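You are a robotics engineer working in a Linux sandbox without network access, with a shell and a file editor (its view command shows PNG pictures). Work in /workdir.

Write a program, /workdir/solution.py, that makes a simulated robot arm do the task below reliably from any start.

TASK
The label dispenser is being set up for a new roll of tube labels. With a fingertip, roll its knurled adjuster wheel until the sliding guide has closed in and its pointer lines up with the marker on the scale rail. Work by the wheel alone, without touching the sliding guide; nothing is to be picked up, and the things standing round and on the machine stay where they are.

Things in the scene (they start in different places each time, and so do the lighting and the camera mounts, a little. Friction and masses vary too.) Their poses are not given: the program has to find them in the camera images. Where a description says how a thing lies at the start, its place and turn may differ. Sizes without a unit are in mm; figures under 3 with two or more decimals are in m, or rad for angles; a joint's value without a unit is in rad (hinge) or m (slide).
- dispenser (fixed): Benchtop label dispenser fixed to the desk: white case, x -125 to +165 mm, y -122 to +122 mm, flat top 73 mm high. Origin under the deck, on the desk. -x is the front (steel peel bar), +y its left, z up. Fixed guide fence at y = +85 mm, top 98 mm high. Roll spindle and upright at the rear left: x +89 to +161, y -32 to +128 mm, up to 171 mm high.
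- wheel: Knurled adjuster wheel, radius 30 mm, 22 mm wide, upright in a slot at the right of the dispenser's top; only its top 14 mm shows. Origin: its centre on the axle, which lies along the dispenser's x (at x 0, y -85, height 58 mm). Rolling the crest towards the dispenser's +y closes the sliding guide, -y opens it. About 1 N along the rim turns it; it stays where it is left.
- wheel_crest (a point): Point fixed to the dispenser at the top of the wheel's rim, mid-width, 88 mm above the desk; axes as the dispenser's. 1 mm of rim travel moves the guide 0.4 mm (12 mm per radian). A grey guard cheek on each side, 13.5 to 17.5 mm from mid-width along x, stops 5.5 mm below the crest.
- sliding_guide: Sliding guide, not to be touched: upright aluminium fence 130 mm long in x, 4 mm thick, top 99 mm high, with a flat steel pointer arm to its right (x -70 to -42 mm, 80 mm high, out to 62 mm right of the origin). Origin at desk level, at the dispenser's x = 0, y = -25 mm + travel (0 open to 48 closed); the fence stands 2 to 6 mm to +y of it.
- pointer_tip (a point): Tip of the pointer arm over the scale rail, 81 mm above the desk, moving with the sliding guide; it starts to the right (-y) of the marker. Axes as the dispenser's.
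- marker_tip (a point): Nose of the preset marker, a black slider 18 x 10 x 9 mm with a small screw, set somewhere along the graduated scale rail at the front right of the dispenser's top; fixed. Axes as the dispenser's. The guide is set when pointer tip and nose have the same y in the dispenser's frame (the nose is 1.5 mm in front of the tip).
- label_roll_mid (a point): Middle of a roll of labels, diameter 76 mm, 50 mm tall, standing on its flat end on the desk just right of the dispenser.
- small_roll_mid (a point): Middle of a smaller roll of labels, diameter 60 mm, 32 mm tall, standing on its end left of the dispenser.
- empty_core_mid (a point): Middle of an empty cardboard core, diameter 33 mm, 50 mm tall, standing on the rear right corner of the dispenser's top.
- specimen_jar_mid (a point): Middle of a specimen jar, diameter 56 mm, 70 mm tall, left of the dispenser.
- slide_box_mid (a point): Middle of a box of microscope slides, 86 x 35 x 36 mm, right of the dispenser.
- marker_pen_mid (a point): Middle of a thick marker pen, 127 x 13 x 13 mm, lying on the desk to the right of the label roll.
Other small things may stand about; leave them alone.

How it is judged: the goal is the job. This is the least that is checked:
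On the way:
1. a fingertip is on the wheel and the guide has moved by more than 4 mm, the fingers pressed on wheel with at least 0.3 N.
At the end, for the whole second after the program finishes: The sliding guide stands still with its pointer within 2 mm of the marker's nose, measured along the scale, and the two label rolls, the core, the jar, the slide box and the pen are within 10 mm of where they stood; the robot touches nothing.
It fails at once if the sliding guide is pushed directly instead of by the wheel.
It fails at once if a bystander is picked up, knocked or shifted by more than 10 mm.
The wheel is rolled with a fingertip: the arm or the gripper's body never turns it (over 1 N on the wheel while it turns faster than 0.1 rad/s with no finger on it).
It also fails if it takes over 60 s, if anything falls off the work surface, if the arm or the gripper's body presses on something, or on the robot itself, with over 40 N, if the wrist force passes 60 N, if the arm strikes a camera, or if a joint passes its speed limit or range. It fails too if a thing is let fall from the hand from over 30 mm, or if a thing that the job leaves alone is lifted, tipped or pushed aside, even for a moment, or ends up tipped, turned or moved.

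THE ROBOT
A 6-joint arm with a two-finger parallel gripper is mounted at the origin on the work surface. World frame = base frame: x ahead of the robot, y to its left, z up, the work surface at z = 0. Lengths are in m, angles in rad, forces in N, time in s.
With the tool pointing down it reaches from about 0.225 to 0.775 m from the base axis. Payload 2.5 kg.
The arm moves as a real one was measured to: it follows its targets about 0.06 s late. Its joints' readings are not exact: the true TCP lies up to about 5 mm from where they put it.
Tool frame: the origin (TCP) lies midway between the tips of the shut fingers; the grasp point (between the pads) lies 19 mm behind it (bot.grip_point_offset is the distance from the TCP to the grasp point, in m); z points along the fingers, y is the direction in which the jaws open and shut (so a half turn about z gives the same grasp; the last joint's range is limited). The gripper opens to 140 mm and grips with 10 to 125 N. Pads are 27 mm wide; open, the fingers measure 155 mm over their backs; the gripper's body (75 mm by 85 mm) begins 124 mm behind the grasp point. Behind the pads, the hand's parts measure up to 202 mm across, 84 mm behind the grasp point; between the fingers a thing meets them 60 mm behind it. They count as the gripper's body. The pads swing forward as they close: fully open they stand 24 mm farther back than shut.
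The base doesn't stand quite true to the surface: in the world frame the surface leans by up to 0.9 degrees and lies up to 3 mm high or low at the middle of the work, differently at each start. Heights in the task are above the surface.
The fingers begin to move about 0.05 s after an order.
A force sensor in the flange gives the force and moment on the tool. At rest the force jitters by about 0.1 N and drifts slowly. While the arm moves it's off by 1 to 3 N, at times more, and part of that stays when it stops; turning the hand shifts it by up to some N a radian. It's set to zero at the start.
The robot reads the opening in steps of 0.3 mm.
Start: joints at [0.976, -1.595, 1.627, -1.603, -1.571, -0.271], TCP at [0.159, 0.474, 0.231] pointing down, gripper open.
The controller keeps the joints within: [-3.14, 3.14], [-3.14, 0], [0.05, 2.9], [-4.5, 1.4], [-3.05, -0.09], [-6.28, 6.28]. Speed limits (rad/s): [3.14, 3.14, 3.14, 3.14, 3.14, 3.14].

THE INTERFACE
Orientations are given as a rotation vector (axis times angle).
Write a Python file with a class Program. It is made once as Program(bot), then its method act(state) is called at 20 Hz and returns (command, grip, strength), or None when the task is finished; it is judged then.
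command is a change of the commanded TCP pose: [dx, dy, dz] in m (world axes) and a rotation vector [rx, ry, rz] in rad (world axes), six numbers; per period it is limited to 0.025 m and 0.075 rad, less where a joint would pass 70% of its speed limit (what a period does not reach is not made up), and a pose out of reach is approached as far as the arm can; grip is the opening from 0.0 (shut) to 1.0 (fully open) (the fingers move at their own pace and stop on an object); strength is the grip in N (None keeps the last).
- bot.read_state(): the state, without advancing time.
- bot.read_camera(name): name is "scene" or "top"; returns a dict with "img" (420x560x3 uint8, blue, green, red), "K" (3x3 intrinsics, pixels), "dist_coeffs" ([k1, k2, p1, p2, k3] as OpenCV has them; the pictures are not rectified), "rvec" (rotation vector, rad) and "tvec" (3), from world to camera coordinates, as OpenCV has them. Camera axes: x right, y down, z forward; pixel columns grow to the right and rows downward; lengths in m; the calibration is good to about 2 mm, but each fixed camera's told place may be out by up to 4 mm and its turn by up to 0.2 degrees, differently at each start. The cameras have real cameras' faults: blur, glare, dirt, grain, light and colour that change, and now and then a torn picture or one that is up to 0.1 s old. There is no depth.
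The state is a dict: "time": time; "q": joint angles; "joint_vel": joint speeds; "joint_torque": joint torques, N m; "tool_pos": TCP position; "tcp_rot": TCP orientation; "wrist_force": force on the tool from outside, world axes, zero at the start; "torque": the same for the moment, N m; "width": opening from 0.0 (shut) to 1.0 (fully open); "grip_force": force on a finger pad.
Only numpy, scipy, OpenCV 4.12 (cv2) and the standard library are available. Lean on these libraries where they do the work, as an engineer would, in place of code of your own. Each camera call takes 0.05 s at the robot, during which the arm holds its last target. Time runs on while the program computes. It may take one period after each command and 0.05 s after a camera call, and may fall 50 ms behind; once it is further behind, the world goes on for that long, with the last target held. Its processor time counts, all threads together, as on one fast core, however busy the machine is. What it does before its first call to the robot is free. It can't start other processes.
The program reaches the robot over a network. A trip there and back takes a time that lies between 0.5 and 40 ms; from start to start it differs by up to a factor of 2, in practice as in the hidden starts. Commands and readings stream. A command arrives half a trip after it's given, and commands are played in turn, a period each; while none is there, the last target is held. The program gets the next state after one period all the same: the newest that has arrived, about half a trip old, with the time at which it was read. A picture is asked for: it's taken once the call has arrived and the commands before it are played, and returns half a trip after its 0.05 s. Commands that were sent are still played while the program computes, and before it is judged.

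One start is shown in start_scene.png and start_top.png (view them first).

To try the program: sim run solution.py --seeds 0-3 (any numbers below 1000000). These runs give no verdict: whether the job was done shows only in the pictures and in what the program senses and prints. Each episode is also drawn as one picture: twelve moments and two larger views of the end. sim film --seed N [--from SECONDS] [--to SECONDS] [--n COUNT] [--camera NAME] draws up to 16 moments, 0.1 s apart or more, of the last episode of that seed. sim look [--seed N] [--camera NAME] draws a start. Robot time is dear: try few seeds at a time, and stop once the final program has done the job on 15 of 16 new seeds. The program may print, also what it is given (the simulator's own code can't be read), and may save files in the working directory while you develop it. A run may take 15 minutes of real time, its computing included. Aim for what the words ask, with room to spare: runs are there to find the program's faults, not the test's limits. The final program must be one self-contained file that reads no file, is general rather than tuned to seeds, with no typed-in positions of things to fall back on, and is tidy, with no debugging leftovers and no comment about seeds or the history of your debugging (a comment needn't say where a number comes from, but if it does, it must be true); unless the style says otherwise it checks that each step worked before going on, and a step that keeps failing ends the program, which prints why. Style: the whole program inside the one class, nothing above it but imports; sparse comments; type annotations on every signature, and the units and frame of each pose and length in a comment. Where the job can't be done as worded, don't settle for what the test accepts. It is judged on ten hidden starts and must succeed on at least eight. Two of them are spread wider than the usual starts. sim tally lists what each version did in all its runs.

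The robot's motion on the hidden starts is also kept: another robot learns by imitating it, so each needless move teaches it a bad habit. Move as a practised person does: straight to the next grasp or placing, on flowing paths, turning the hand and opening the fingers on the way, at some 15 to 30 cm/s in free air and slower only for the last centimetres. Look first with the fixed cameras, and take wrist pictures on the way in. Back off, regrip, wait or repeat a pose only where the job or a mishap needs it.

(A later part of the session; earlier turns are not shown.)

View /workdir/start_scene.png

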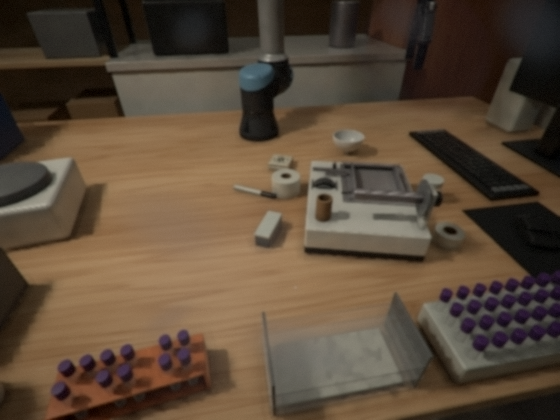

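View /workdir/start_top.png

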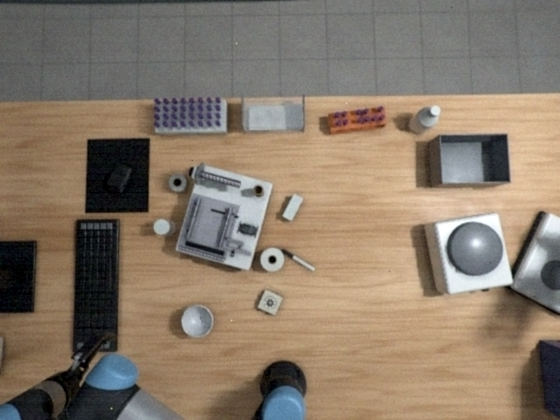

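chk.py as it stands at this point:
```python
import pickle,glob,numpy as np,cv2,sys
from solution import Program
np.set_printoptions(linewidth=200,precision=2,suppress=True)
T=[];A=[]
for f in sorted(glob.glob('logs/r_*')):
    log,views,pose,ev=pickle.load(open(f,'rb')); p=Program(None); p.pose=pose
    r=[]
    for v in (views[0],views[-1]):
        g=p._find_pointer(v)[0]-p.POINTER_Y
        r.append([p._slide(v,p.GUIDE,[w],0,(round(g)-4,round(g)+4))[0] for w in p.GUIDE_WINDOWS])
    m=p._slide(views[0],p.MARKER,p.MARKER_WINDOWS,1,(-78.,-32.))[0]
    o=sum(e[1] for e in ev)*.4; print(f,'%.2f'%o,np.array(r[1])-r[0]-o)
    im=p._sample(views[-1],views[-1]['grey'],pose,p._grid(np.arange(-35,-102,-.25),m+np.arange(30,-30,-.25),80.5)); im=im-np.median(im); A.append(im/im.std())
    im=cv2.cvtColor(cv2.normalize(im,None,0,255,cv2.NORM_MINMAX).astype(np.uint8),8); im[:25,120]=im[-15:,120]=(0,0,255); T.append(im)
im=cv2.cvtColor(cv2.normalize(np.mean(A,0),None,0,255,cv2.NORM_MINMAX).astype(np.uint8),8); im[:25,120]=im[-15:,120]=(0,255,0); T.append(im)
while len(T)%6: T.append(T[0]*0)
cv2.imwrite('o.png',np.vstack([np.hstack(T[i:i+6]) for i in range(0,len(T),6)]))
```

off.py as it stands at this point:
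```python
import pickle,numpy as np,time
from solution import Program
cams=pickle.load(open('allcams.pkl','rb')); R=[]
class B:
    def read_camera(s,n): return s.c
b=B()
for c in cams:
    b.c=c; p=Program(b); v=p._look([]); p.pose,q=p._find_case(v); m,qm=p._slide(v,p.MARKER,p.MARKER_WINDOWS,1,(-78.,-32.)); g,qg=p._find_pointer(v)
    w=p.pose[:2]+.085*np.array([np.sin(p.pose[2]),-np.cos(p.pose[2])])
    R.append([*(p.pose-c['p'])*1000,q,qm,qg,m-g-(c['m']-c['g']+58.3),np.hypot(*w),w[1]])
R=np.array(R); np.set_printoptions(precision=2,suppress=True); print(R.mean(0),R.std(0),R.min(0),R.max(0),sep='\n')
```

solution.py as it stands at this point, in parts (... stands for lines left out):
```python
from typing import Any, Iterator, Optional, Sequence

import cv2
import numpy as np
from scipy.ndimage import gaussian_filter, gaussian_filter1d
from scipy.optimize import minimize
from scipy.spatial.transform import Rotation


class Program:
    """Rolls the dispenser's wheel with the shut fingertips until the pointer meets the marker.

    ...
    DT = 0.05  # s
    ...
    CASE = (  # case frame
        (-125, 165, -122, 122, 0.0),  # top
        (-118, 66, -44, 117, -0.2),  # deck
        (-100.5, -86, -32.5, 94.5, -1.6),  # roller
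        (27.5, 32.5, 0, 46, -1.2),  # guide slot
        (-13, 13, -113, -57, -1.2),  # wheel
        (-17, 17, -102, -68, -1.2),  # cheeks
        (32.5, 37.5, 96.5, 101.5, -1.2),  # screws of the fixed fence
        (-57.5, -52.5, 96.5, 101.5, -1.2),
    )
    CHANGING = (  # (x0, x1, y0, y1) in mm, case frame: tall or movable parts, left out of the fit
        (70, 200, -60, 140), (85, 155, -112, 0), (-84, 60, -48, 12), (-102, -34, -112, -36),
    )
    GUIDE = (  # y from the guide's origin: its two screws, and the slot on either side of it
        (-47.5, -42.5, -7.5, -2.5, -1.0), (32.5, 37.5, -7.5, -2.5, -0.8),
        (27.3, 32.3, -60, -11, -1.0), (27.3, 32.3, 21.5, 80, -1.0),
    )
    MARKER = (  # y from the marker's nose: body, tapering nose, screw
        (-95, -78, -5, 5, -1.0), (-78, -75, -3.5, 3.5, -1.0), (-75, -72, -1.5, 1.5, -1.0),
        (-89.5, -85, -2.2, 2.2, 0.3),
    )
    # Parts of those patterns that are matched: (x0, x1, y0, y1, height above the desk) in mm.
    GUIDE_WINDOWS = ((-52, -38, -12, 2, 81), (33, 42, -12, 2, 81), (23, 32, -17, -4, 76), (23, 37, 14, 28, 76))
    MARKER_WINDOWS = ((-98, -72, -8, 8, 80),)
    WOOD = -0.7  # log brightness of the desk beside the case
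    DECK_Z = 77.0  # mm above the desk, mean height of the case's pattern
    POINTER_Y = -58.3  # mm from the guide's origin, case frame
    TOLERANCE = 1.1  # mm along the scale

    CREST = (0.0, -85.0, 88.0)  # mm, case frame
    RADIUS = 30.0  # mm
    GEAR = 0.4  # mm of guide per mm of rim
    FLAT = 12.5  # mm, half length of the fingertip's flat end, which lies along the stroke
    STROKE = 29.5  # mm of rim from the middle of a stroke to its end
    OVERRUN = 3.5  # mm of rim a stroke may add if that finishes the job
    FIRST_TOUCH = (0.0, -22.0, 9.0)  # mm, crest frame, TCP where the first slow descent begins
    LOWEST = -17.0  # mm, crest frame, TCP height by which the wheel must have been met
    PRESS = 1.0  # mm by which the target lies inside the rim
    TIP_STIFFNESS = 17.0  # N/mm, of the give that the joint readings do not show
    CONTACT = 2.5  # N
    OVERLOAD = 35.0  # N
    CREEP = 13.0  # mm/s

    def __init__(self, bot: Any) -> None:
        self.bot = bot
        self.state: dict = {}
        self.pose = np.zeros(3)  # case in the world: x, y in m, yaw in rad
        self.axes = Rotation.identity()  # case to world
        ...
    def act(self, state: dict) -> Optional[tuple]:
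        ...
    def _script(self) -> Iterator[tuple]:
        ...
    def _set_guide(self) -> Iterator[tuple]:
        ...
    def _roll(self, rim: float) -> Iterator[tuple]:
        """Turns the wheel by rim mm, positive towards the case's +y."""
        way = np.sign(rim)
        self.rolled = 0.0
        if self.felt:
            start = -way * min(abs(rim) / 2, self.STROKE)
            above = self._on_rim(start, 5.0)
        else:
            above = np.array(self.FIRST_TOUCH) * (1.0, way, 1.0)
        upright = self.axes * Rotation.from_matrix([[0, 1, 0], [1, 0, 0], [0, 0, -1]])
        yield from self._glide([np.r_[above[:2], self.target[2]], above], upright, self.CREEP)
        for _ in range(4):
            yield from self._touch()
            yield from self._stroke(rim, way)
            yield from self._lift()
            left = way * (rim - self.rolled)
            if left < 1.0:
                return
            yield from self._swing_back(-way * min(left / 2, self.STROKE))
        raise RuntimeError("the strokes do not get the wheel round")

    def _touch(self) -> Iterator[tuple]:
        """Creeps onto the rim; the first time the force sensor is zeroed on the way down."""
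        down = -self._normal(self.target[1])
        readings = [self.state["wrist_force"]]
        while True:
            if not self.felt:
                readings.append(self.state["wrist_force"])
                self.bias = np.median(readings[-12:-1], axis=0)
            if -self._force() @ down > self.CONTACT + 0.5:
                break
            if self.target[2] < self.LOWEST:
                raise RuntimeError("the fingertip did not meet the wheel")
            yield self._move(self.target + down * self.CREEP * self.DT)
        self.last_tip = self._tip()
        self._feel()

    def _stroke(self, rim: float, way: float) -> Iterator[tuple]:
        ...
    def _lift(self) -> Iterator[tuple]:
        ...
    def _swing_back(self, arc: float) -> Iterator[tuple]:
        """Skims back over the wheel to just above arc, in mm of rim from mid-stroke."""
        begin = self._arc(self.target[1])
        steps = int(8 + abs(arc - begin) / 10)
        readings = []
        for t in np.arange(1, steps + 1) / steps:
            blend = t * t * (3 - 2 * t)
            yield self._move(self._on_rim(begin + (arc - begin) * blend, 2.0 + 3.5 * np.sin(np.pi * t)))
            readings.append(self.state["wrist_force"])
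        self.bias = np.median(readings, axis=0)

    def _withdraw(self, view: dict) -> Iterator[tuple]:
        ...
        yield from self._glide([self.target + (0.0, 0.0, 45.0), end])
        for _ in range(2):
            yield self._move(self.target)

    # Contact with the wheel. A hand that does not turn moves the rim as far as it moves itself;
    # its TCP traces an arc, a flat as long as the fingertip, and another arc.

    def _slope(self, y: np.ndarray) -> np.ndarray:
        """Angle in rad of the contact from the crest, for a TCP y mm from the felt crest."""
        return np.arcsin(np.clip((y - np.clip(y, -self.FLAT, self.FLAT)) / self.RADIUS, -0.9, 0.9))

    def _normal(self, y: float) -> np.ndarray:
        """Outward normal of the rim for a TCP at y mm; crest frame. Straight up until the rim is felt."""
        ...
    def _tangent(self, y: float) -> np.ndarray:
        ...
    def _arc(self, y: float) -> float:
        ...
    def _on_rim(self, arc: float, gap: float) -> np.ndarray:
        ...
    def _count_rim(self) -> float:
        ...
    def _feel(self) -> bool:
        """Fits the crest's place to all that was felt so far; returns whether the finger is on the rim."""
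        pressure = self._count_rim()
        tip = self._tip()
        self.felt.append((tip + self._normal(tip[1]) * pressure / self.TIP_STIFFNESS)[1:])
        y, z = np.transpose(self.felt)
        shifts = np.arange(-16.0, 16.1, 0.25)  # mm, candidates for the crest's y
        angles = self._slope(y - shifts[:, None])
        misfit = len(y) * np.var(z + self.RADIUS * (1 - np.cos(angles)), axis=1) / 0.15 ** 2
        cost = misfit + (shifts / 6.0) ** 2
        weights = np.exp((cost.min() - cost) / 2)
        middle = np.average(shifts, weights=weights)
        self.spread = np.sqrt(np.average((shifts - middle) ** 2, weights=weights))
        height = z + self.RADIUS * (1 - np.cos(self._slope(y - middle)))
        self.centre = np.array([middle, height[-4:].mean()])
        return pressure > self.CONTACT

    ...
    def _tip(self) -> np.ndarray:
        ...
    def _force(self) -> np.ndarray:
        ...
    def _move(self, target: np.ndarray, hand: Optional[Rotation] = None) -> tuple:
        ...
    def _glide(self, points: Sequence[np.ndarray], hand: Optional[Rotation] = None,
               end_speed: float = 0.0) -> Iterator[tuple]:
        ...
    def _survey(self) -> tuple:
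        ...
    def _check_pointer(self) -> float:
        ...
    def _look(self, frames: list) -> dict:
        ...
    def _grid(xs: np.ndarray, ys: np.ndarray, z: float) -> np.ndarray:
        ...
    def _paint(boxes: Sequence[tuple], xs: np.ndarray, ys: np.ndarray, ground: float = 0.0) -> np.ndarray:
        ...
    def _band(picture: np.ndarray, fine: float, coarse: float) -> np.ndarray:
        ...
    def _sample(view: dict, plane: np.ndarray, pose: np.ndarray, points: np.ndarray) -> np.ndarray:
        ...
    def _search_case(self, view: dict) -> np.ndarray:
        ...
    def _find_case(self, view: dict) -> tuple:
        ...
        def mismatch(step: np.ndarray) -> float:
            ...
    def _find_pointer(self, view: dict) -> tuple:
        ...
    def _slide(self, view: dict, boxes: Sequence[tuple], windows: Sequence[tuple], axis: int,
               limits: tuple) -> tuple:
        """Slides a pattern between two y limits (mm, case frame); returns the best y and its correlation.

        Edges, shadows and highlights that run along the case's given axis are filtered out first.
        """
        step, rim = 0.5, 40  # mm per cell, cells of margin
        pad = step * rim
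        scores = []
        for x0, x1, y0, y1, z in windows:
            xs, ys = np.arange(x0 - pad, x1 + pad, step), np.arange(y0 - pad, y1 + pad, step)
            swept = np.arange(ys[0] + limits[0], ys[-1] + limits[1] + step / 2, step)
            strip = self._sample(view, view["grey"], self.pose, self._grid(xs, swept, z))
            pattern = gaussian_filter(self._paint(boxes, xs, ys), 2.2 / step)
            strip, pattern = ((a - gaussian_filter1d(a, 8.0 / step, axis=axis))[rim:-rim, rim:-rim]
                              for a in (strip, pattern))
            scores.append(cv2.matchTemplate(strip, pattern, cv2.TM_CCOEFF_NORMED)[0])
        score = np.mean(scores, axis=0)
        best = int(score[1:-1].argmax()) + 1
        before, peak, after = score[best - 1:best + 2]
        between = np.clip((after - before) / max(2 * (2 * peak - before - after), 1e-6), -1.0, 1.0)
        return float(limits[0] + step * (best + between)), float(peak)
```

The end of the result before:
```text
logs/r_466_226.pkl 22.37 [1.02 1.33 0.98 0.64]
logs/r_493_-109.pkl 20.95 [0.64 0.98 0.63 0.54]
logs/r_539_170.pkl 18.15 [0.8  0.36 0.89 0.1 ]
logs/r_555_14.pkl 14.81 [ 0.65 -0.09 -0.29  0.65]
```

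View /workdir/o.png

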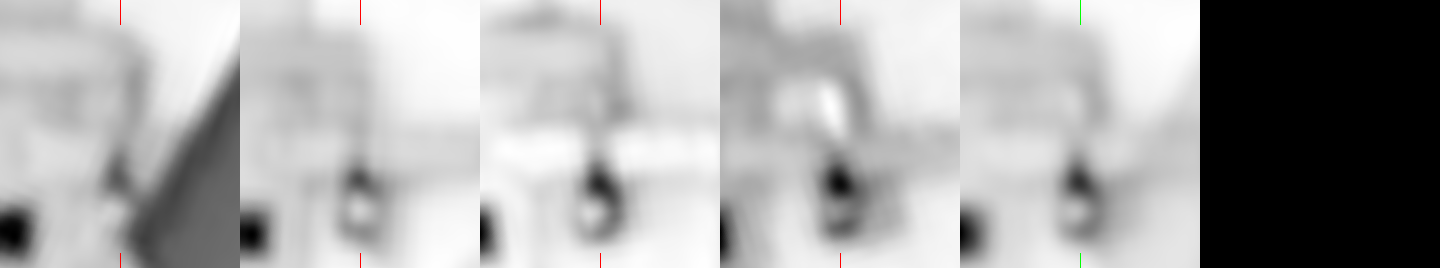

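```bash
cd /workdir; python3 - <<'E'
s=open('solution.py').read()
s=s.replace("GEAR = 0.4  # mm of guide per mm of rim","GEAR = 0.413  # mm of guide per mm of fingertip travel, as measured with the finger pressed on")
s=s.replace("CREEP = 13.0","CREEP = 10.0")
s=s.replace('''        down = -self._normal(self.target[1])
        readings''','''        down = -self._normal(self.target[1])
        if self.felt:
            arc = self._arc(self.target[1] + down[1] * self.SKIM)
            for gap in (1.0, 0.2, -0.4, -0.8, -self.PRESS, -self.PRESS):  # mm
                yield self._move(self._on_rim(arc, gap))
        readings''')
s=s.replace("2.0 + 3.5 * np.sin","self.SKIM + 3.5 * np.sin").replace("above = self._on_rim(start, 5.0)","above = self._on_rim(start, self.SKIM)")
s=s.replace("    TIP_STIFF","    SKIM = 2.0  # mm above the rim where a later descent begins\n    TIP_STIFF",1)
s=s.replace('''        self.felt.append((tip''','''        if pressure > self.BUMP and self.felt:
            return False
        self.felt.append((tip''') if 0 else s
open('solution.py','w').write(s)
E
cat solution.py dbg_tail.py > dbg.py; sim run dbg.py --seeds 4-7,140,151,158,114; python3 chk.py
```

View /workdir/o.png

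```text
seed 4: ran (10.31 s, 0.19 s of it while the program computed)
  peaks (forces smoothed over 0.04 s; joint_speed as a share of its limit): {'wrist_N': 12.56, 'joint_speed': 0.32}
  printed:
    pose [0.499 0.151 0.105] marker -48.29 pointer -74.12 gap 25.83 looks 1
    seen move 25.37 odo 24.95 err -0.46 q 0.98 centre [-3.3  4.7] F [ 5.4  6.3  8.6 12.4] strokes 2
    Guide set: the pointer is seen -0.5 mm from the marker
seed 5: ran (11.03 s, 0.15 s of it while the program computed)
  peaks (forces smoothed over 0.04 s; joint_speed as a share of its limit): {'wrist_N': 11.96, 'joint_speed': 0.28}
  printed:
    pose [ 0.507 -0.002 -0.182] marker -56.83 pointer -83.77 gap 26.94 looks 1
    seen move 26.31 odo 26.01 err -0.63 q 0.95 centre [-4.7 -0.6] F [ 5.4  5.6  8.8 12. ] strokes 2
    Guide set: the pointer is seen -0.6 mm from the marker
seed 6: ran (10.51 s, 0.1 s of it while the program computed)
  peaks (forces smoothed over 0.04 s; joint_speed as a share of its limit): {'wrist_N': 11.32, 'joint_speed': 0.26}
  printed:
    pose [ 0.603  0.039 -0.055] marker -59.21 pointer -81.28 gap 22.06 looks 1
    seen move 22.15 odo 21.30 err 0.09 q 0.96 centre [-2.5  3.6] F [ 5.3  5.7  7.7 12.1] strokes 2
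    Guide set: the pointer is seen +0.1 mm from the marker
seed 7: ran (10.65 s, 0.23 s of it while the program computed)
  peaks (forces smoothed over 0.04 s; joint_speed as a share of its limit): {'wrist_N': 11.04, 'joint_speed': 0.23}
  printed:
    pose [ 0.543  0.05  -0.339] marker -53.54 pointer -77.20 gap 23.66 looks 1
    seen move 23.63 odo 22.90 err -0.03 q 0.97 centre [-1.4  2.1] F [ 5.7  6.2  8.4 12. ] strokes 2
    Guide set: the pointer is seen -0.0 mm from the marker
seed 140: ran (11.22 s, 0.12 s of it while the program computed)
  peaks (forces smoothed over 0.04 s; joint_speed as a share of its limit): {'wrist_N': 11.44, 'joint_speed': 0.28}
  printed:
    pose [ 0.514 -0.042 -0.182] marker -50.64 pointer -79.91 gap 29.28 looks 1
    seen move 29.06 odo 28.27 err -0.22 q 0.97 centre [-4.6  1.5] F [ 5.4  5.7  8.3 11.4] strokes 2
    Guide set: the pointer is seen -0.2 mm from the marker
seed 151: ran (11.38 s, 0.05 s of it while the program computed)
  peaks (forces smoothed over 0.04 s; joint_speed as a share of its limit): {'wrist_N': 10.24, 'joint_speed': 0.3}
  printed:
    pose [0.569 0.099 0.154] marker -54.58 pointer -81.34 gap 26.76 looks 1
    seen move 25.92 odo 25.82 err -0.84 q 0.91 centre [-6.4 -0.8] F [ 3.7  4.9  7.4 11.5] strokes 2
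    Guide set: the pointer is seen -0.8 mm from the marker
seed 158: ran (10.8 s, 0.07 s of it while the program computed)
  peaks (forces smoothed over 0.04 s; joint_speed as a share of its limit): {'wrist_N': 9.5, 'joint_speed': 0.32}
  printed:
    pose [0.541 0.142 0.194] marker -48.91 pointer -78.49 gap 29.59 looks 1
    seen move 28.93 odo 28.58 err -0.65 q 0.96 centre [-2.5  2.1] F [3.3 5.9 8.  9.5] strokes 2
    Guide set: the pointer is seen -0.7 mm from the marker
seed 114: ran (12.37 s, 0.52 s of it while the program computed)
  peaks (forces smoothed over 0.04 s; joint_speed as a share of its limit): {'wrist_N': 10.42, 'joint_speed': 0.35}
  printed:
    pose [ 0.467 -0.048  0.172] marker -50.35 pointer -74.38 gap 24.03 looks 4
    seen move 23.19 odo 23.09 err -0.84 q 0.94 centre [0.5 0.2] F [ 5.7  6.4  7.7 10.5] strokes 2
    Guide set: the pointer is seen -0.8 mm from the marker
seed 4 drawn, picture: /workdir/pics/film_23_4.png
seed 5 drawn, picture: /workdir/pics/film_23_5.png
seed 6 drawn, picture: /workdir/pics/film_23_6.png
seed 7 drawn, picture: /workdir/pics/film_23_7.png
seed 114 drawn, picture: /workdir/pics/film_23_114.png
seed 140 drawn, picture: /workdir/pics/film_23_140.png
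seed 151 drawn, picture: /workdir/pics/film_23_151.png
seed 158 drawn, picture: /workdir/pics/film_23_158.png
8 run
logs/r_466_-47.pkl 23.09 [ 0.65 -0.11 -0.18 -1.  ]
logs/r_466_226.pkl 22.37 [1.02 1.33 0.98 0.64]
logs/r_493_-109.pkl 20.95 [0.64 0.98 0.63 0.54]
logs/r_499_151.pkl 24.95 [-0.02  0.79  0.27  0.58]
logs/r_506_-2.pkl 26.01 [ 0.58  0.29 -1.17  0.68]
logs/r_513_-42.pkl 28.27 [0.74 0.89 0.81 0.42]
logs/r_539_170.pkl 18.15 [0.8  0.36 0.89 0.1 ]
logs/r_541_141.pkl 28.58 [0.11 0.45 0.95 0.53]
logs/r_542_49.pkl 22.90 [ 0.81  0.8  -0.13  0.52]
logs/r_555_14.pkl 14.81 [ 0.65 -0.09 -0.29  0.65]
logs/r_568_98.pkl 25.82 [ 0.29  0.22 -0.96 -0.62]
logs/r_602_39.pkl 21.30 [ 0.72  1.33 -0.09  0.24]
```

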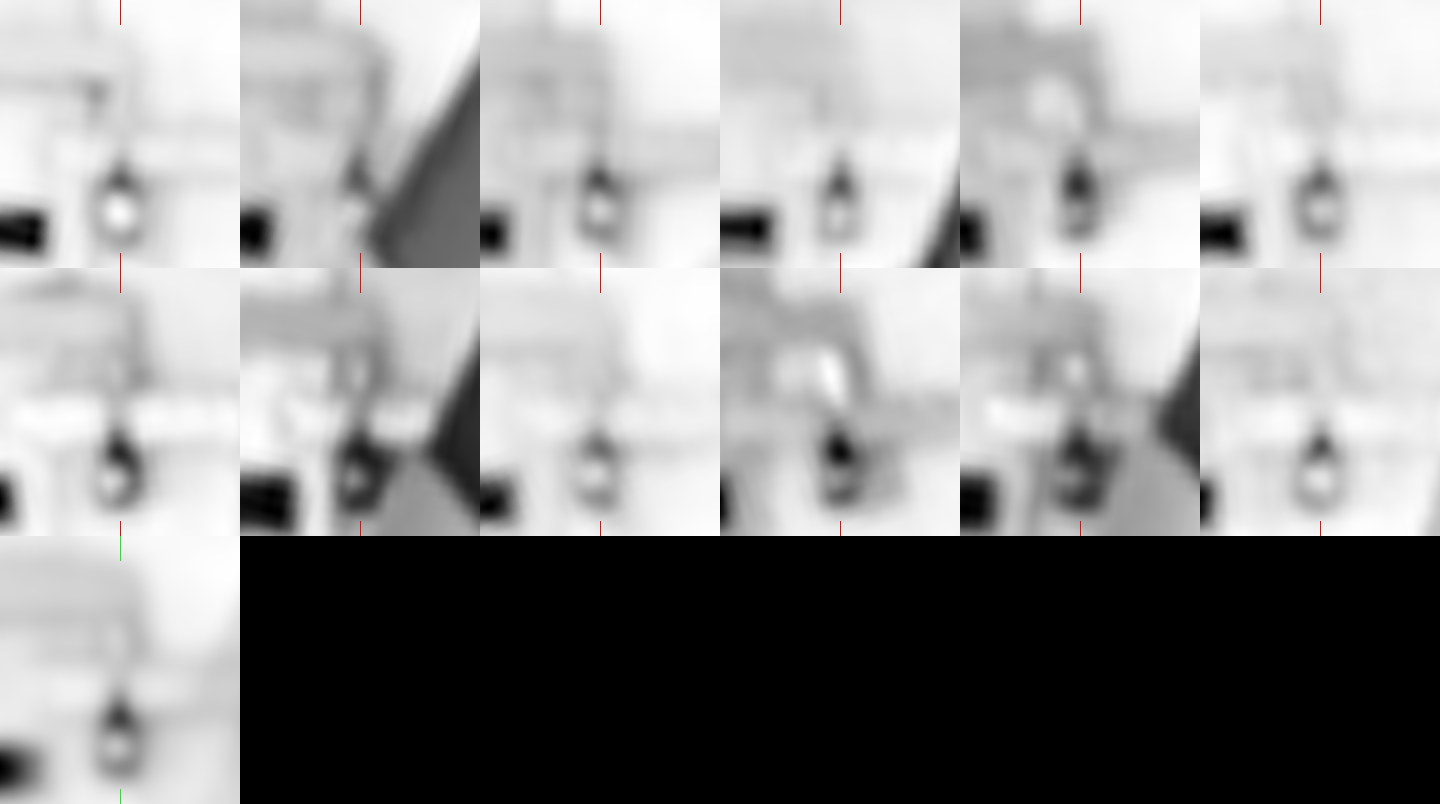

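```bash
cd /workdir; sed -i 's/GEAR = 0.413/GEAR = 0.408/; s/FIRST_TOUCH = (0.0, -22.0, 9.0)/FIRST_TOUCH = (0.0, -24.0, 9.0)/' solution.py
cat > mk.py <<'E'
import pickle,numpy as np,cv2
from solution import Program
np.set_printoptions(linewidth=200,precision=2,suppress=True)
cams=pickle.load(open('allcams.pkl','rb')); R=[];T=[]
class B:
    def read_camera(s,n): return s.c
b=B()
M2=Program.MARKER[:3]+((-89.5,-85,-2.2,2.2,1.2),)
for c in cams:
    b.c=c; p=Program(b); v=p._look([]); p.pose=c['p']; L=(-78.,-32.)
    m,q=p._slide(v,p.MARKER,p.MARKER_WINDOWS,1,L)
    R.append([m,q,*p._slide(v,p.MARKER,[(-84,-72,-8,8,80)],1,L),*p._slide(v,M2,p.MARKER_WINDOWS,1,L),*p._slide(v,M2,[(-98,-84,-9,9,80)],1,(round(m)-3,round(m)+3))])
    im=p._sample(v,v['grey'],p.pose,p._grid(np.arange(-66,-102,-.25),m+np.arange(15,-15,-.25),80.5))
    im=cv2.cvtColor(cv2.normalize(im,None,0,255,cv2.NORM_MINMAX).astype(np.uint8),8); im[:25,60]=im[-15:,60]=(0,0,255); cv2.putText(im,'%.2f'%q,(0,12),0,.4,(255,0,0)); T.append(im)
R=np.array(R); print(R[:,1::2].min(0),np.median(R[:,1::2],0))
for i,j in ((0,2),(0,4),(2,4),(2,6)): d=R[:,i]-R[:,j]; print(i,j,d.mean(),d.std(),np.sort(abs(d))[-5:])
T+=[T[0]*0]*2
cv2.imwrite('o.png',np.vstack([np.hstack(T[i:i+15]) for i in range(0,90,15)]))
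E
python3 mk.py
mkdir -p old; mv logs/* old/
for v in "a (10.0,-96.0,92.0) 0.46 8" "b (-10.0,-76.0,85.0) 0.36 9"; do set -- $v; (cat solution.py dbg_tail.py; echo "    CREST=$2"; echo "    GEAR=$3") > st_$1.py; sim run st_$1.py --seeds $4; done
```

View /workdir/o.png

```text
[0.53 0.71 0.7  0.32] [0.88 0.95 0.84 0.72]
0 2 -0.12386361035433682 0.27002696537203646 [0.56 0.59 0.61 0.7  0.89]
0 4 0.0029097470370205965 0.2490426365413593 [0.5  0.52 0.58 0.59 0.78]
2 4 0.12677335739135742 0.18784070378445153 [0.43 0.45 0.51 0.52 0.53]
2 6 0.30263016440651636 0.4757676919755601 [1.09 1.11 1.15 1.34 1.68]
seed 8: ran (15.71 s, 0.11 s of it while the program computed)
  peaks (forces smoothed over 0.04 s; joint_speed as a share of its limit): {'wrist_N': 9.92, 'joint_speed': 0.3}
  printed:
    pose [0.539 0.024 0.043] marker -43.55 pointer -77.52 gap 33.97 looks 1
    seen move 29.86 odo 29.44 err -4.11 q 0.97 centre [ 9.2 -2.7] F [ 4.7  5.2  7.8 10.1] strokes 2
    seen move 3.17 odo 3.47 err -0.93 q 0.98 centre [ 9.2 -2.8] F [ 4.7  5.4  7.8 10.1] strokes 3
    Guide set: the pointer is seen -0.9 mm from the marker
seed 8 drawn, picture: /workdir/pics/film_24_8.png
1 run
seed 9: ran (14.22 s, 0.1 s of it while the program computed)
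  peaks (forces smoothed over 0.04 s; joint_speed as a share of its limit): {'wrist_N': 12.86, 'joint_speed': 0.36}
  printed:
    pose [0.483 0.034 0.238] marker -58.37 pointer -78.65 gap 20.27 looks 1
    seen move 23.10 odo 22.41 err 2.83 q 0.95 centre [-13.5   4.6] F [ 2.1  4.5  8.2 14.4] strokes 2
    seen move -3.26 odo -3.23 err -0.42 q 0.94 centre [-13.5   4.6] F [ 2.1  4.7  8.2 14.4] strokes 3
    Guide set: the pointer is seen -0.4 mm from the marker
seed 9 drawn, picture: /workdir/pics/film_25_9.png
1 run
```

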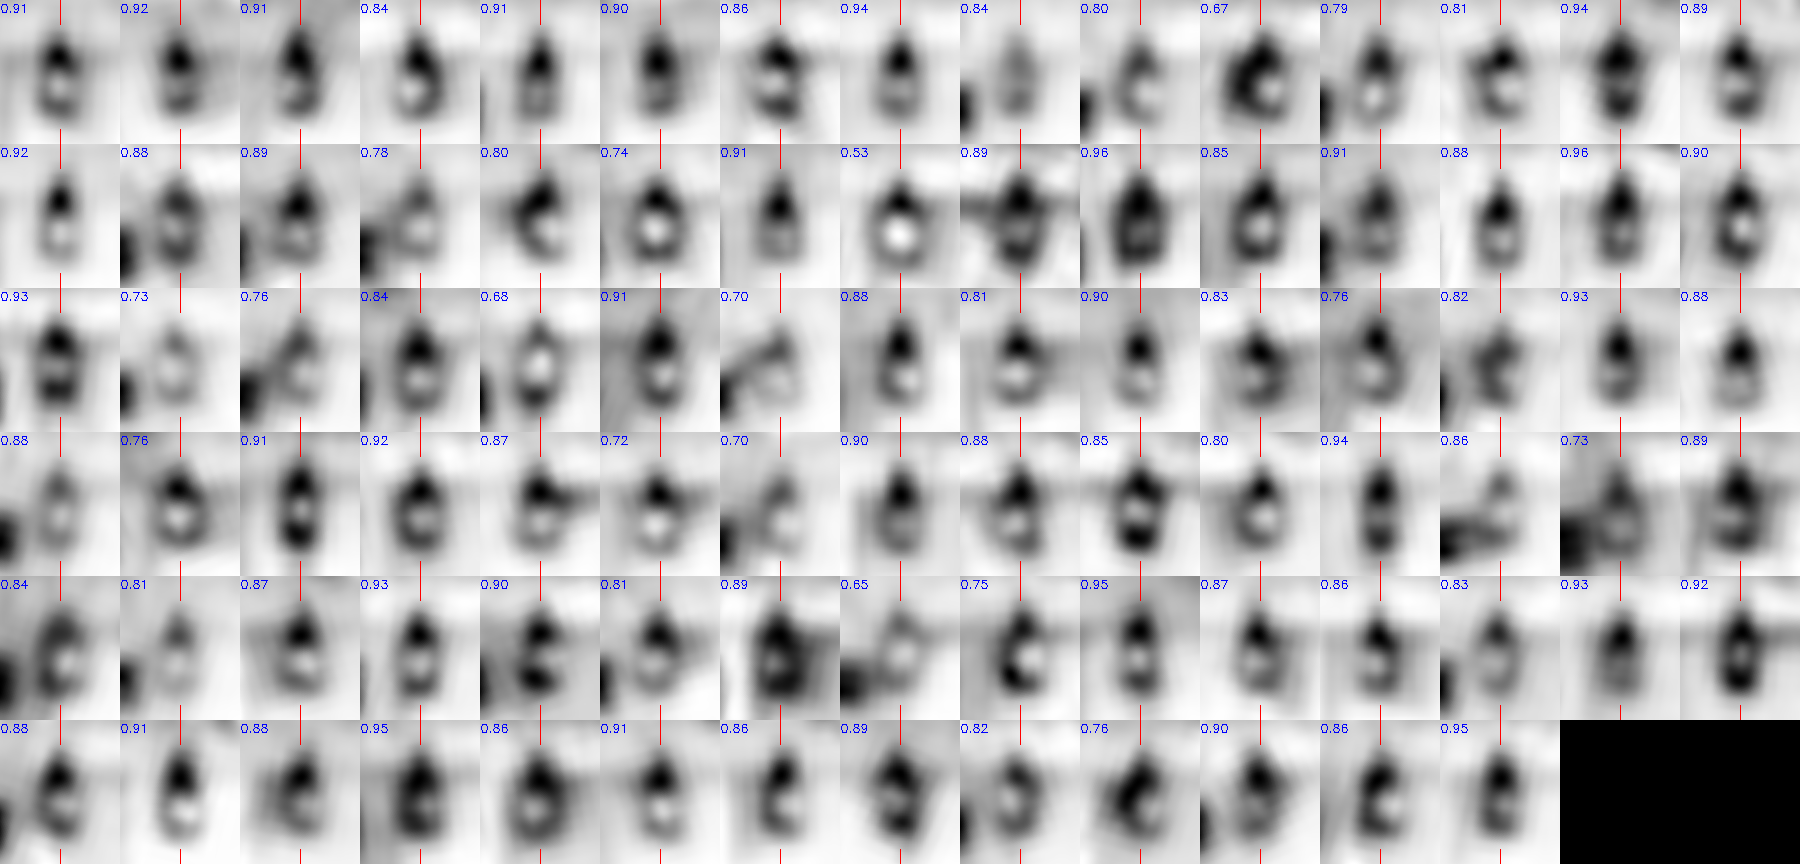

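```bash
cd /workdir; python3 - <<'E'
s=open('solution.py').read()
s=s.replace("(-89.5, -85, -2.2, 2.2, 0.3)","(-89.5, -85, -2.2, 2.2, 0.8)").replace("MARKER_WINDOWS = ((-98, -72, -8, 8, 80),)","MARKER_WINDOWS = ((-98, -72, -8, 8, 80), (-83, -72, -8, 8, 80))")
s=s.replace("(0.0, -24.0, 9.0)","(0.0, -24.0, 10.0)")
s=s.replace("""upright, self.CREEP)
""","""upright, self.CREEP)
        if self.state["width"] > 0.02 or np.linalg.norm(self._tip() - above) > 6.0:
            raise RuntimeError("the hand did not arrive shut above the wheel")
""")
s=s.replace("def _slope(self, y: np.ndarray)","def _slope(self, y: ArrayLike)").replace("import numpy as np\n","import numpy as np\nfrom numpy.typing import ArrayLike\n")
s=s.replace("step, rim = 0.5, 40","step, edge = 0.5, 40").replace("pad = step * rim","pad = step * edge").replace("[rim:-rim, rim:-rim]","[edge:-edge, edge:-edge]")
open('solution.py','w').write(s)
E
python3 off.py; sim run solution.py --seeds 1000-1007
```

```text
[-0.    0.07  0.14  0.83  0.9   0.93  0.08  0.55 -0.05]
[0.14 0.11 1.09 0.04 0.04 0.05 0.23 0.04 0.09]
[-0.26 -0.25 -2.26  0.69  0.78  0.74 -0.41  0.48 -0.23]
[0.38 0.39 2.49 0.88 0.97 0.98 0.76 0.67 0.15]
seed 1000: ran (10.83 s, 0.06 s of it while the program computed)
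  peaks (forces smoothed over 0.04 s; joint_speed as a share of its limit): {'wrist_N': 9.96, 'joint_speed': 0.32}
  printed:
    Guide set: the pointer is seen -0.4 mm from the marker
seed 1001: ran (10.03 s, 0.21 s of it while the program computed)
  peaks (forces smoothed over 0.04 s; joint_speed as a share of its limit): {'wrist_N': 8.64, 'joint_speed': 0.33}
  printed:
    Guide set: the pointer is seen +0.3 mm from the marker
seed 1002: ran (11.02 s, 0.06 s of it while the program computed)
  peaks (forces smoothed over 0.04 s; joint_speed as a share of its limit): {'wrist_N': 11.34, 'joint_speed': 0.22}
  printed:
    Guide set: the pointer is seen +0.3 mm from the marker
seed 1003: ran (9.1 s, 0.08 s of it while the program computed)
  peaks (forces smoothed over 0.04 s; joint_speed as a share of its limit): {'wrist_N': 10.72, 'joint_speed': 0.25}
  printed:
    Guide set: the pointer is seen +0.5 mm from the marker
seed 1004: ran (11.27 s, 0.05 s of it while the program computed)
  peaks (forces smoothed over 0.04 s; joint_speed as a share of its limit): {'wrist_N': 8.69, 'joint_speed': 0.35}
  printed:
    Guide set: the pointer is seen -0.3 mm from the marker
seed 1005: ran (11.52 s, 0.16 s of it while the program computed)
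  peaks (forces smoothed over 0.04 s; joint_speed as a share of its limit): {'wrist_N': 10.97, 'joint_speed': 0.29}
  printed:
    Guide set: the pointer is seen -0.2 mm from the marker
seed 1006: ran (9.03 s, 0.06 s of it while the program computed)
  peaks (forces smoothed over 0.04 s; joint_speed as a share of its limit): {'wrist_N': 10.47, 'joint_speed': 0.23}
  printed:
    Guide set: the pointer is seen -0.1 mm from the marker
seed 1007: ran (11.7 s, 0.1 s of it while the program computed)
  peaks (forces smoothed over 0.04 s; joint_speed as a share of its limit): {'wrist_N': 10.1, 'joint_speed': 0.23}
  printed:
    Guide set: the pointer is seen +0.1 mm from the marker
seed 1000 drawn, picture: /workdir/pics/film_33_1000.png
seed 1001 drawn, picture: /workdir/pics/film_33_1001.png
seed 1002 drawn, picture: /workdir/pics/film_33_1002.png
seed 1003 drawn, picture: /workdir/pics/film_33_1003.png
seed 1004 drawn, picture: /workdir/pics/film_33_1004.png
seed 1005 drawn, picture: /workdir/pics/film_33_1005.png
seed 1006 drawn, picture: /workdir/pics/film_33_1006.png
seed 1007 drawn, picture: /workdir/pics/film_33_1007.png
8 run
```

```bash
cd /workdir; sim run solution.py --seeds 1008-1015 | grep -v drawn; python3 - <<'E'
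import cv2,glob,numpy as np
T=[];S=[]
for s in range(1000,1016):
    f=glob.glob('pics/film_*_%d.png'%s)[-1]; im=cv2.imread(f)
    T.append(cv2.resize(im[675+130:675+340,130:370],None,fx=2,fy=2,interpolation=cv2.INTER_CUBIC))
    S.append(cv2.resize(np.hstack([im[60:170,100:260],im[450+60:450+170,1000:1160]]),None,fx=1.5,fy=1.5,interpolation=cv2.INTER_CUBIC))
cv2.imwrite('o.png',np.vstack([np.hstack(T[i:i+4]) for i in range(0,16,4)]))
cv2.imwrite('o2.png',np.vstack([np.hstack(S[i:i+4]) for i in range(0,16,4)]))
E
```

View /workdir/o.png

View /workdir/o2.png

```text
seed 1008: ran (11.51 s, 0.12 s of it while the program computed)
  peaks (forces smoothed over 0.04 s; joint_speed as a share of its limit): {'wrist_N': 9.82, 'joint_speed': 0.39}
  printed:
    Guide set: the pointer is seen -0.1 mm from the marker
seed 1009: ran (11.94 s, 0.12 s of it while the program computed)
  peaks (forces smoothed over 0.04 s; joint_speed as a share of its limit): {'wrist_N': 8.7, 'joint_speed': 0.32}
  printed:
    Guide set: the pointer is seen +0.1 mm from the marker
seed 1010: ran (11.05 s, 0.1 s of it while the program computed)
  peaks (forces smoothed over 0.04 s; joint_speed as a share of its limit): {'wrist_N': 8.77, 'joint_speed': 0.3}
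  printed:
    Guide set: the pointer is seen +0.3 mm from the marker
seed 1011: ran (11.16 s, 0.11 s of it while the program computed)
  peaks (forces smoothed over 0.04 s; joint_speed as a share of its limit): {'wrist_N': 12.14, 'joint_speed': 0.24}
  printed:
    Guide set: the pointer is seen -0.3 mm from the marker
seed 1012: ran (10.67 s, 0.13 s of it while the program computed)
  peaks (forces smoothed over 0.04 s; joint_speed as a share of its limit): {'wrist_N': 9.01, 'joint_speed': 0.23}
  printed:
    Guide set: the pointer is seen -0.1 mm from the marker
seed 1013: ran (10.91 s, 0.11 s of it while the program computed)
  peaks (forces smoothed over 0.04 s; joint_speed as a share of its limit): {'wrist_N': 11.87, 'joint_speed': 0.29}
  printed:
    Guide set: the pointer is seen -0.4 mm from the marker
seed 1014: ran (9.51 s, 0.16 s of it while the program computed)
  peaks (forces smoothed over 0.04 s; joint_speed as a share of its limit): {'wrist_N': 9.8, 'joint_speed': 0.3}
  printed:
    Guide set: the pointer is seen +0.2 mm from the marker
seed 1015: ran (12.11 s, 0.17 s of it while the program computed)
  peaks (forces smoothed over 0.04 s; joint_speed as a share of its limit): {'wrist_N': 7.45, 'joint_speed': 0.31}
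  printed:
    Guide set: the pointer is seen +0.3 mm from the marker
8 run
```

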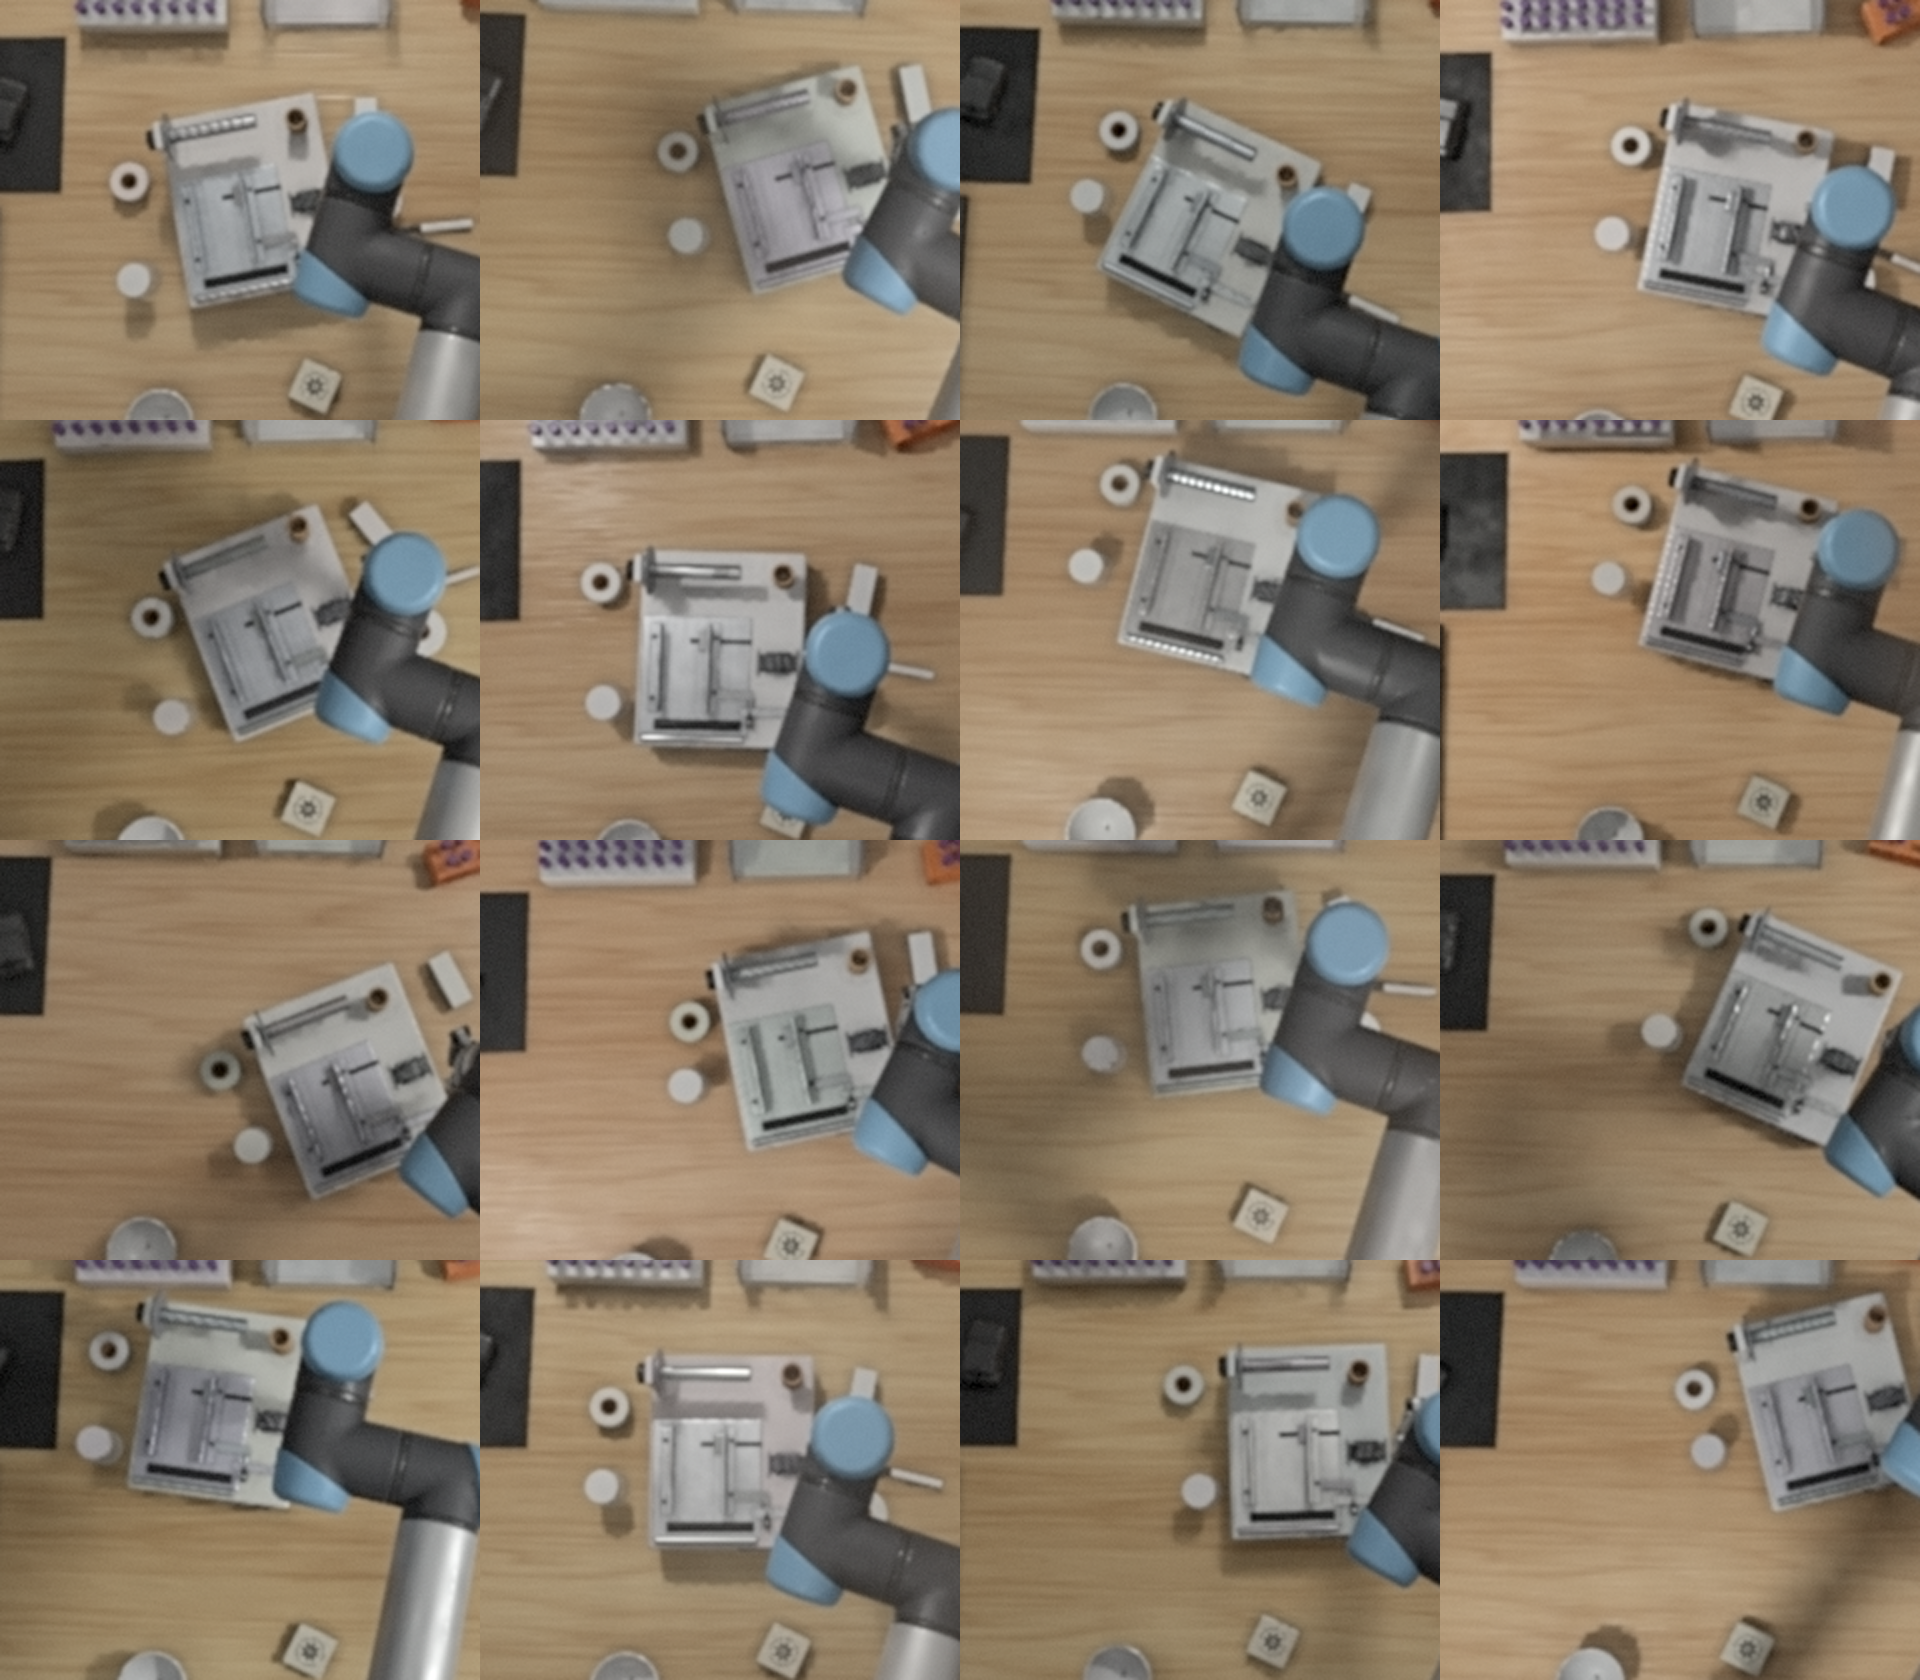

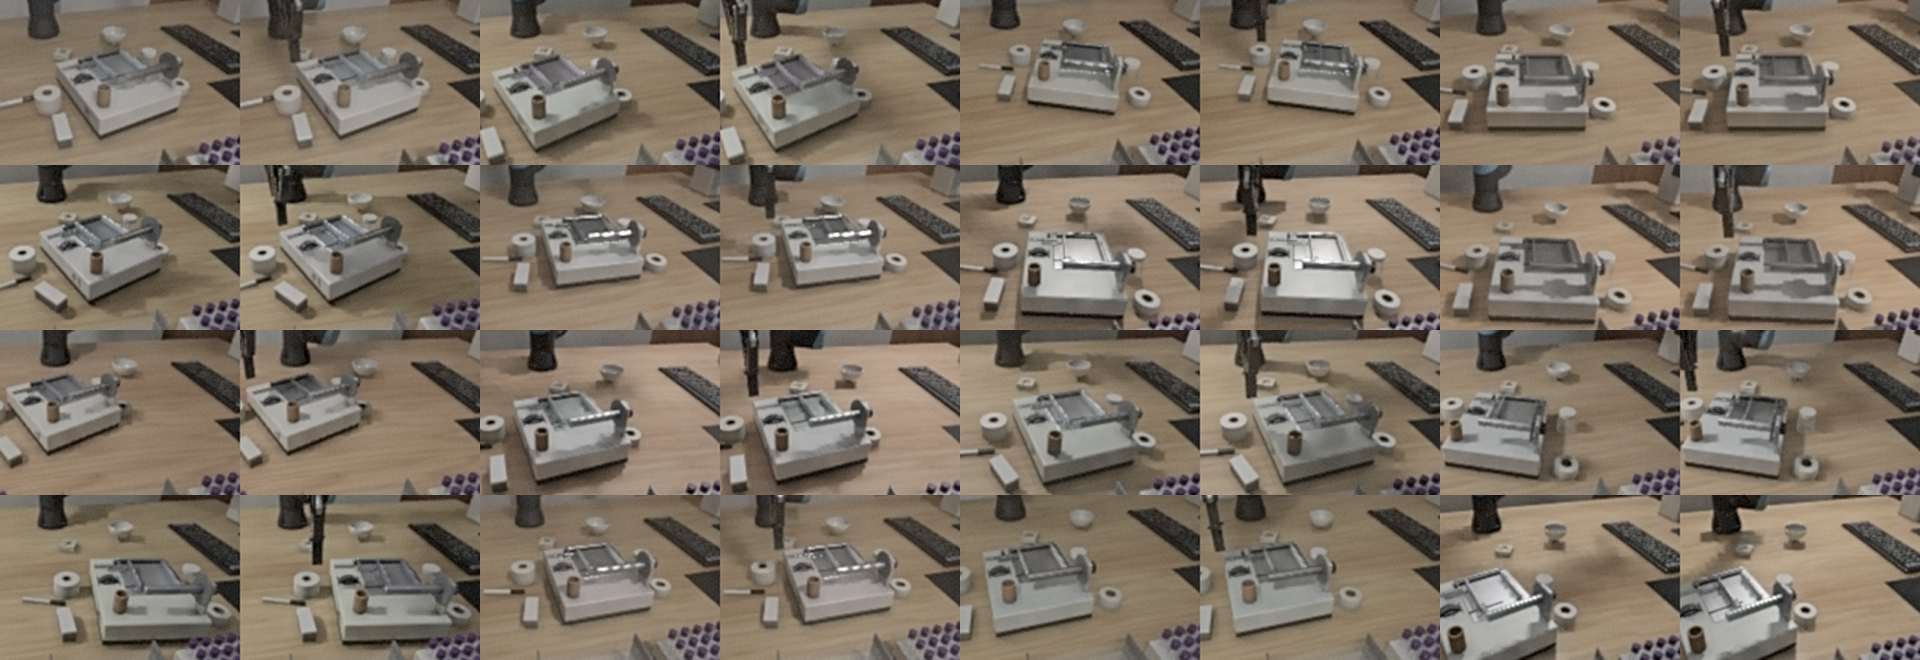

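```bash
cd /workdir; sim tally; grep -nE "open\(|pickle|seed|lambda" solution.py; sed -n 1,75p solution.py
```

```text
version 1, cap.py: 8 runs, on seeds 0-7; peak wrist force 0 N, highest fall 0 mm, largest shift of a thing to be left alone 0 mm
version 2, exp.py: 1 runs, on seeds 1; peak wrist force 12 N, highest fall 0 mm, largest shift of a thing to be left alone 0 mm
version 3, exp.py: 2 runs, on seeds 1-2; peak wrist force 11 N, highest fall 0 mm, largest shift of a thing to be left alone 0 mm
version 4, dbg.py: 4 runs, on seeds 0-3; peak wrist force 18 N, highest fall 0 mm, largest shift of a thing to be left alone 0 mm
version 5, dbg.py: 8 runs, on seeds 4-7,114,140,151,158; peak wrist force 13 N, highest fall 0 mm, largest shift of a thing to be left alone 0 mm
version 6, st_a.py: 1 runs, on seeds 8; peak wrist force 10 N, highest fall 0 mm, largest shift of a thing to be left alone 0 mm
version 7, st_b.py: 1 runs, on seeds 9; peak wrist force 13 N, highest fall 0 mm, largest shift of a thing to be left alone 0 mm
version 8, solution.py as it stands: 16 runs, on seeds 1000-1015; peak wrist force 12 N, highest fall 0 mm, largest shift of a thing to be left alone 0 mm
from typing import Any, Iterator, Optional, Sequence

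import cv2
import numpy as np
from numpy.typing import ArrayLike
from scipy.ndimage import gaussian_filter, gaussian_filter1d
from scipy.optimize import minimize
from scipy.spatial.transform import Rotation


class Program:
    """Rolls the dispenser's wheel with the shut fingertips until the pointer meets the marker.

    The top camera gives the distance to go, the strokes meter it out along the rim,
    and a second look checks the result.

    Frames: "world" is the robot's base frame, "case" the dispenser's frame, and "crest"
    has the case's axes with its origin at the wheel's crest as the camera places it.
    """

    DT = 0.05  # s

    # Patterns seen from above: (x0, x1, y0, y1 in mm, log brightness), later boxes on top.
    CASE = (  # case frame
        (-125, 165, -122, 122, 0.0),  # top
        (-118, 66, -44, 117, -0.2),  # deck
        (-100.5, -86, -32.5, 94.5, -1.6),  # roller
        (27.5, 32.5, 0, 46, -1.2),  # guide slot
        (-13, 13, -113, -57, -1.2),  # wheel
        (-17, 17, -102, -68, -1.2),  # cheeks
        (32.5, 37.5, 96.5, 101.5, -1.2),  # screws of the fixed fence
        (-57.5, -52.5, 96.5, 101.5, -1.2),
    )
    CHANGING = (  # (x0, x1, y0, y1) in mm, case frame: tall or movable parts, left out of the fit
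        (70, 200, -60, 140), (85, 155, -112, 0), (-84, 60, -48, 12), (-102, -34, -112, -36),
    )
    GUIDE = (  # y from the guide's origin: its two screws, and the slot on either side of it
        (-47.5, -42.5, -7.5, -2.5, -1.0), (32.5, 37.5, -7.5, -2.5, -0.8),
        (27.3, 32.3, -60, -11, -1.0), (27.3, 32.3, 21.5, 80, -1.0),
    )
    MARKER = (  # y from the marker's nose: body, tapering nose, screw
        (-95, -78, -5, 5, -1.0), (-78, -75, -3.5, 3.5, -1.0), (-75, -72, -1.5, 1.5, -1.0),
        (-89.5, -85, -2.2, 2.2, 0.8),
    )
    # Parts of those patterns that are matched: (x0, x1, y0, y1, height above the desk) in mm.
    GUIDE_WINDOWS = ((-52, -38, -12, 2, 81), (33, 42, -12, 2, 81), (23, 32, -17, -4, 76), (23, 37, 14, 28, 76))
    MARKER_WINDOWS = ((-98, -72, -8, 8, 80), (-83, -72, -8, 8, 80))
    WOOD = -0.7  # log brightness of the desk beside the case
    DECK_Z = 77.0  # mm above the desk, mean height of the case's pattern
    POINTER_Y = -58.3  # mm from the guide's origin, case frame
    TOLERANCE = 1.1  # mm along the scale

    CREST = (0.0, -85.0, 88.0)  # mm, case frame
    RADIUS = 30.0  # mm
    GEAR = 0.408  # mm of guide per mm of fingertip travel, as measured with the finger pressed on
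    FLAT = 12.5  # mm, half length of the fingertip's flat end, which lies along the stroke
    STROKE = 29.5  # mm of rim from the middle of a stroke to its end
    OVERRUN = 3.5  # mm of rim a stroke may add if that finishes the job
    FIRST_TOUCH = (0.0, -24.0, 10.0)  # mm, crest frame, TCP where the first slow descent begins
    LOWEST = -17.0  # mm, crest frame, TCP height by which the wheel must have been met
    PRESS = 1.0  # mm by which the target lies inside the rim
    SKIM = 2.0  # mm above the rim where a later descent begins
    TIP_STIFFNESS = 17.0  # N/mm, of the give that the joint readings do not show
    CONTACT = 2.5  # N
    OVERLOAD = 35.0  # N
    CREEP = 10.0  # mm/s

    def __init__(self, bot: Any) -> None:
        self.bot = bot
        self.state: dict = {}
        self.pose = np.zeros(3)  # case in the world: x, y in m, yaw in rad
        self.axes = Rotation.identity()  # case to world
        self.origin = np.zeros(3)  # m, world, origin of the crest frame
        self.target = np.zeros(3)  # mm, crest frame, commanded TCP
        self.hand = Rotation.identity()  # world, commanded tool orientation
```

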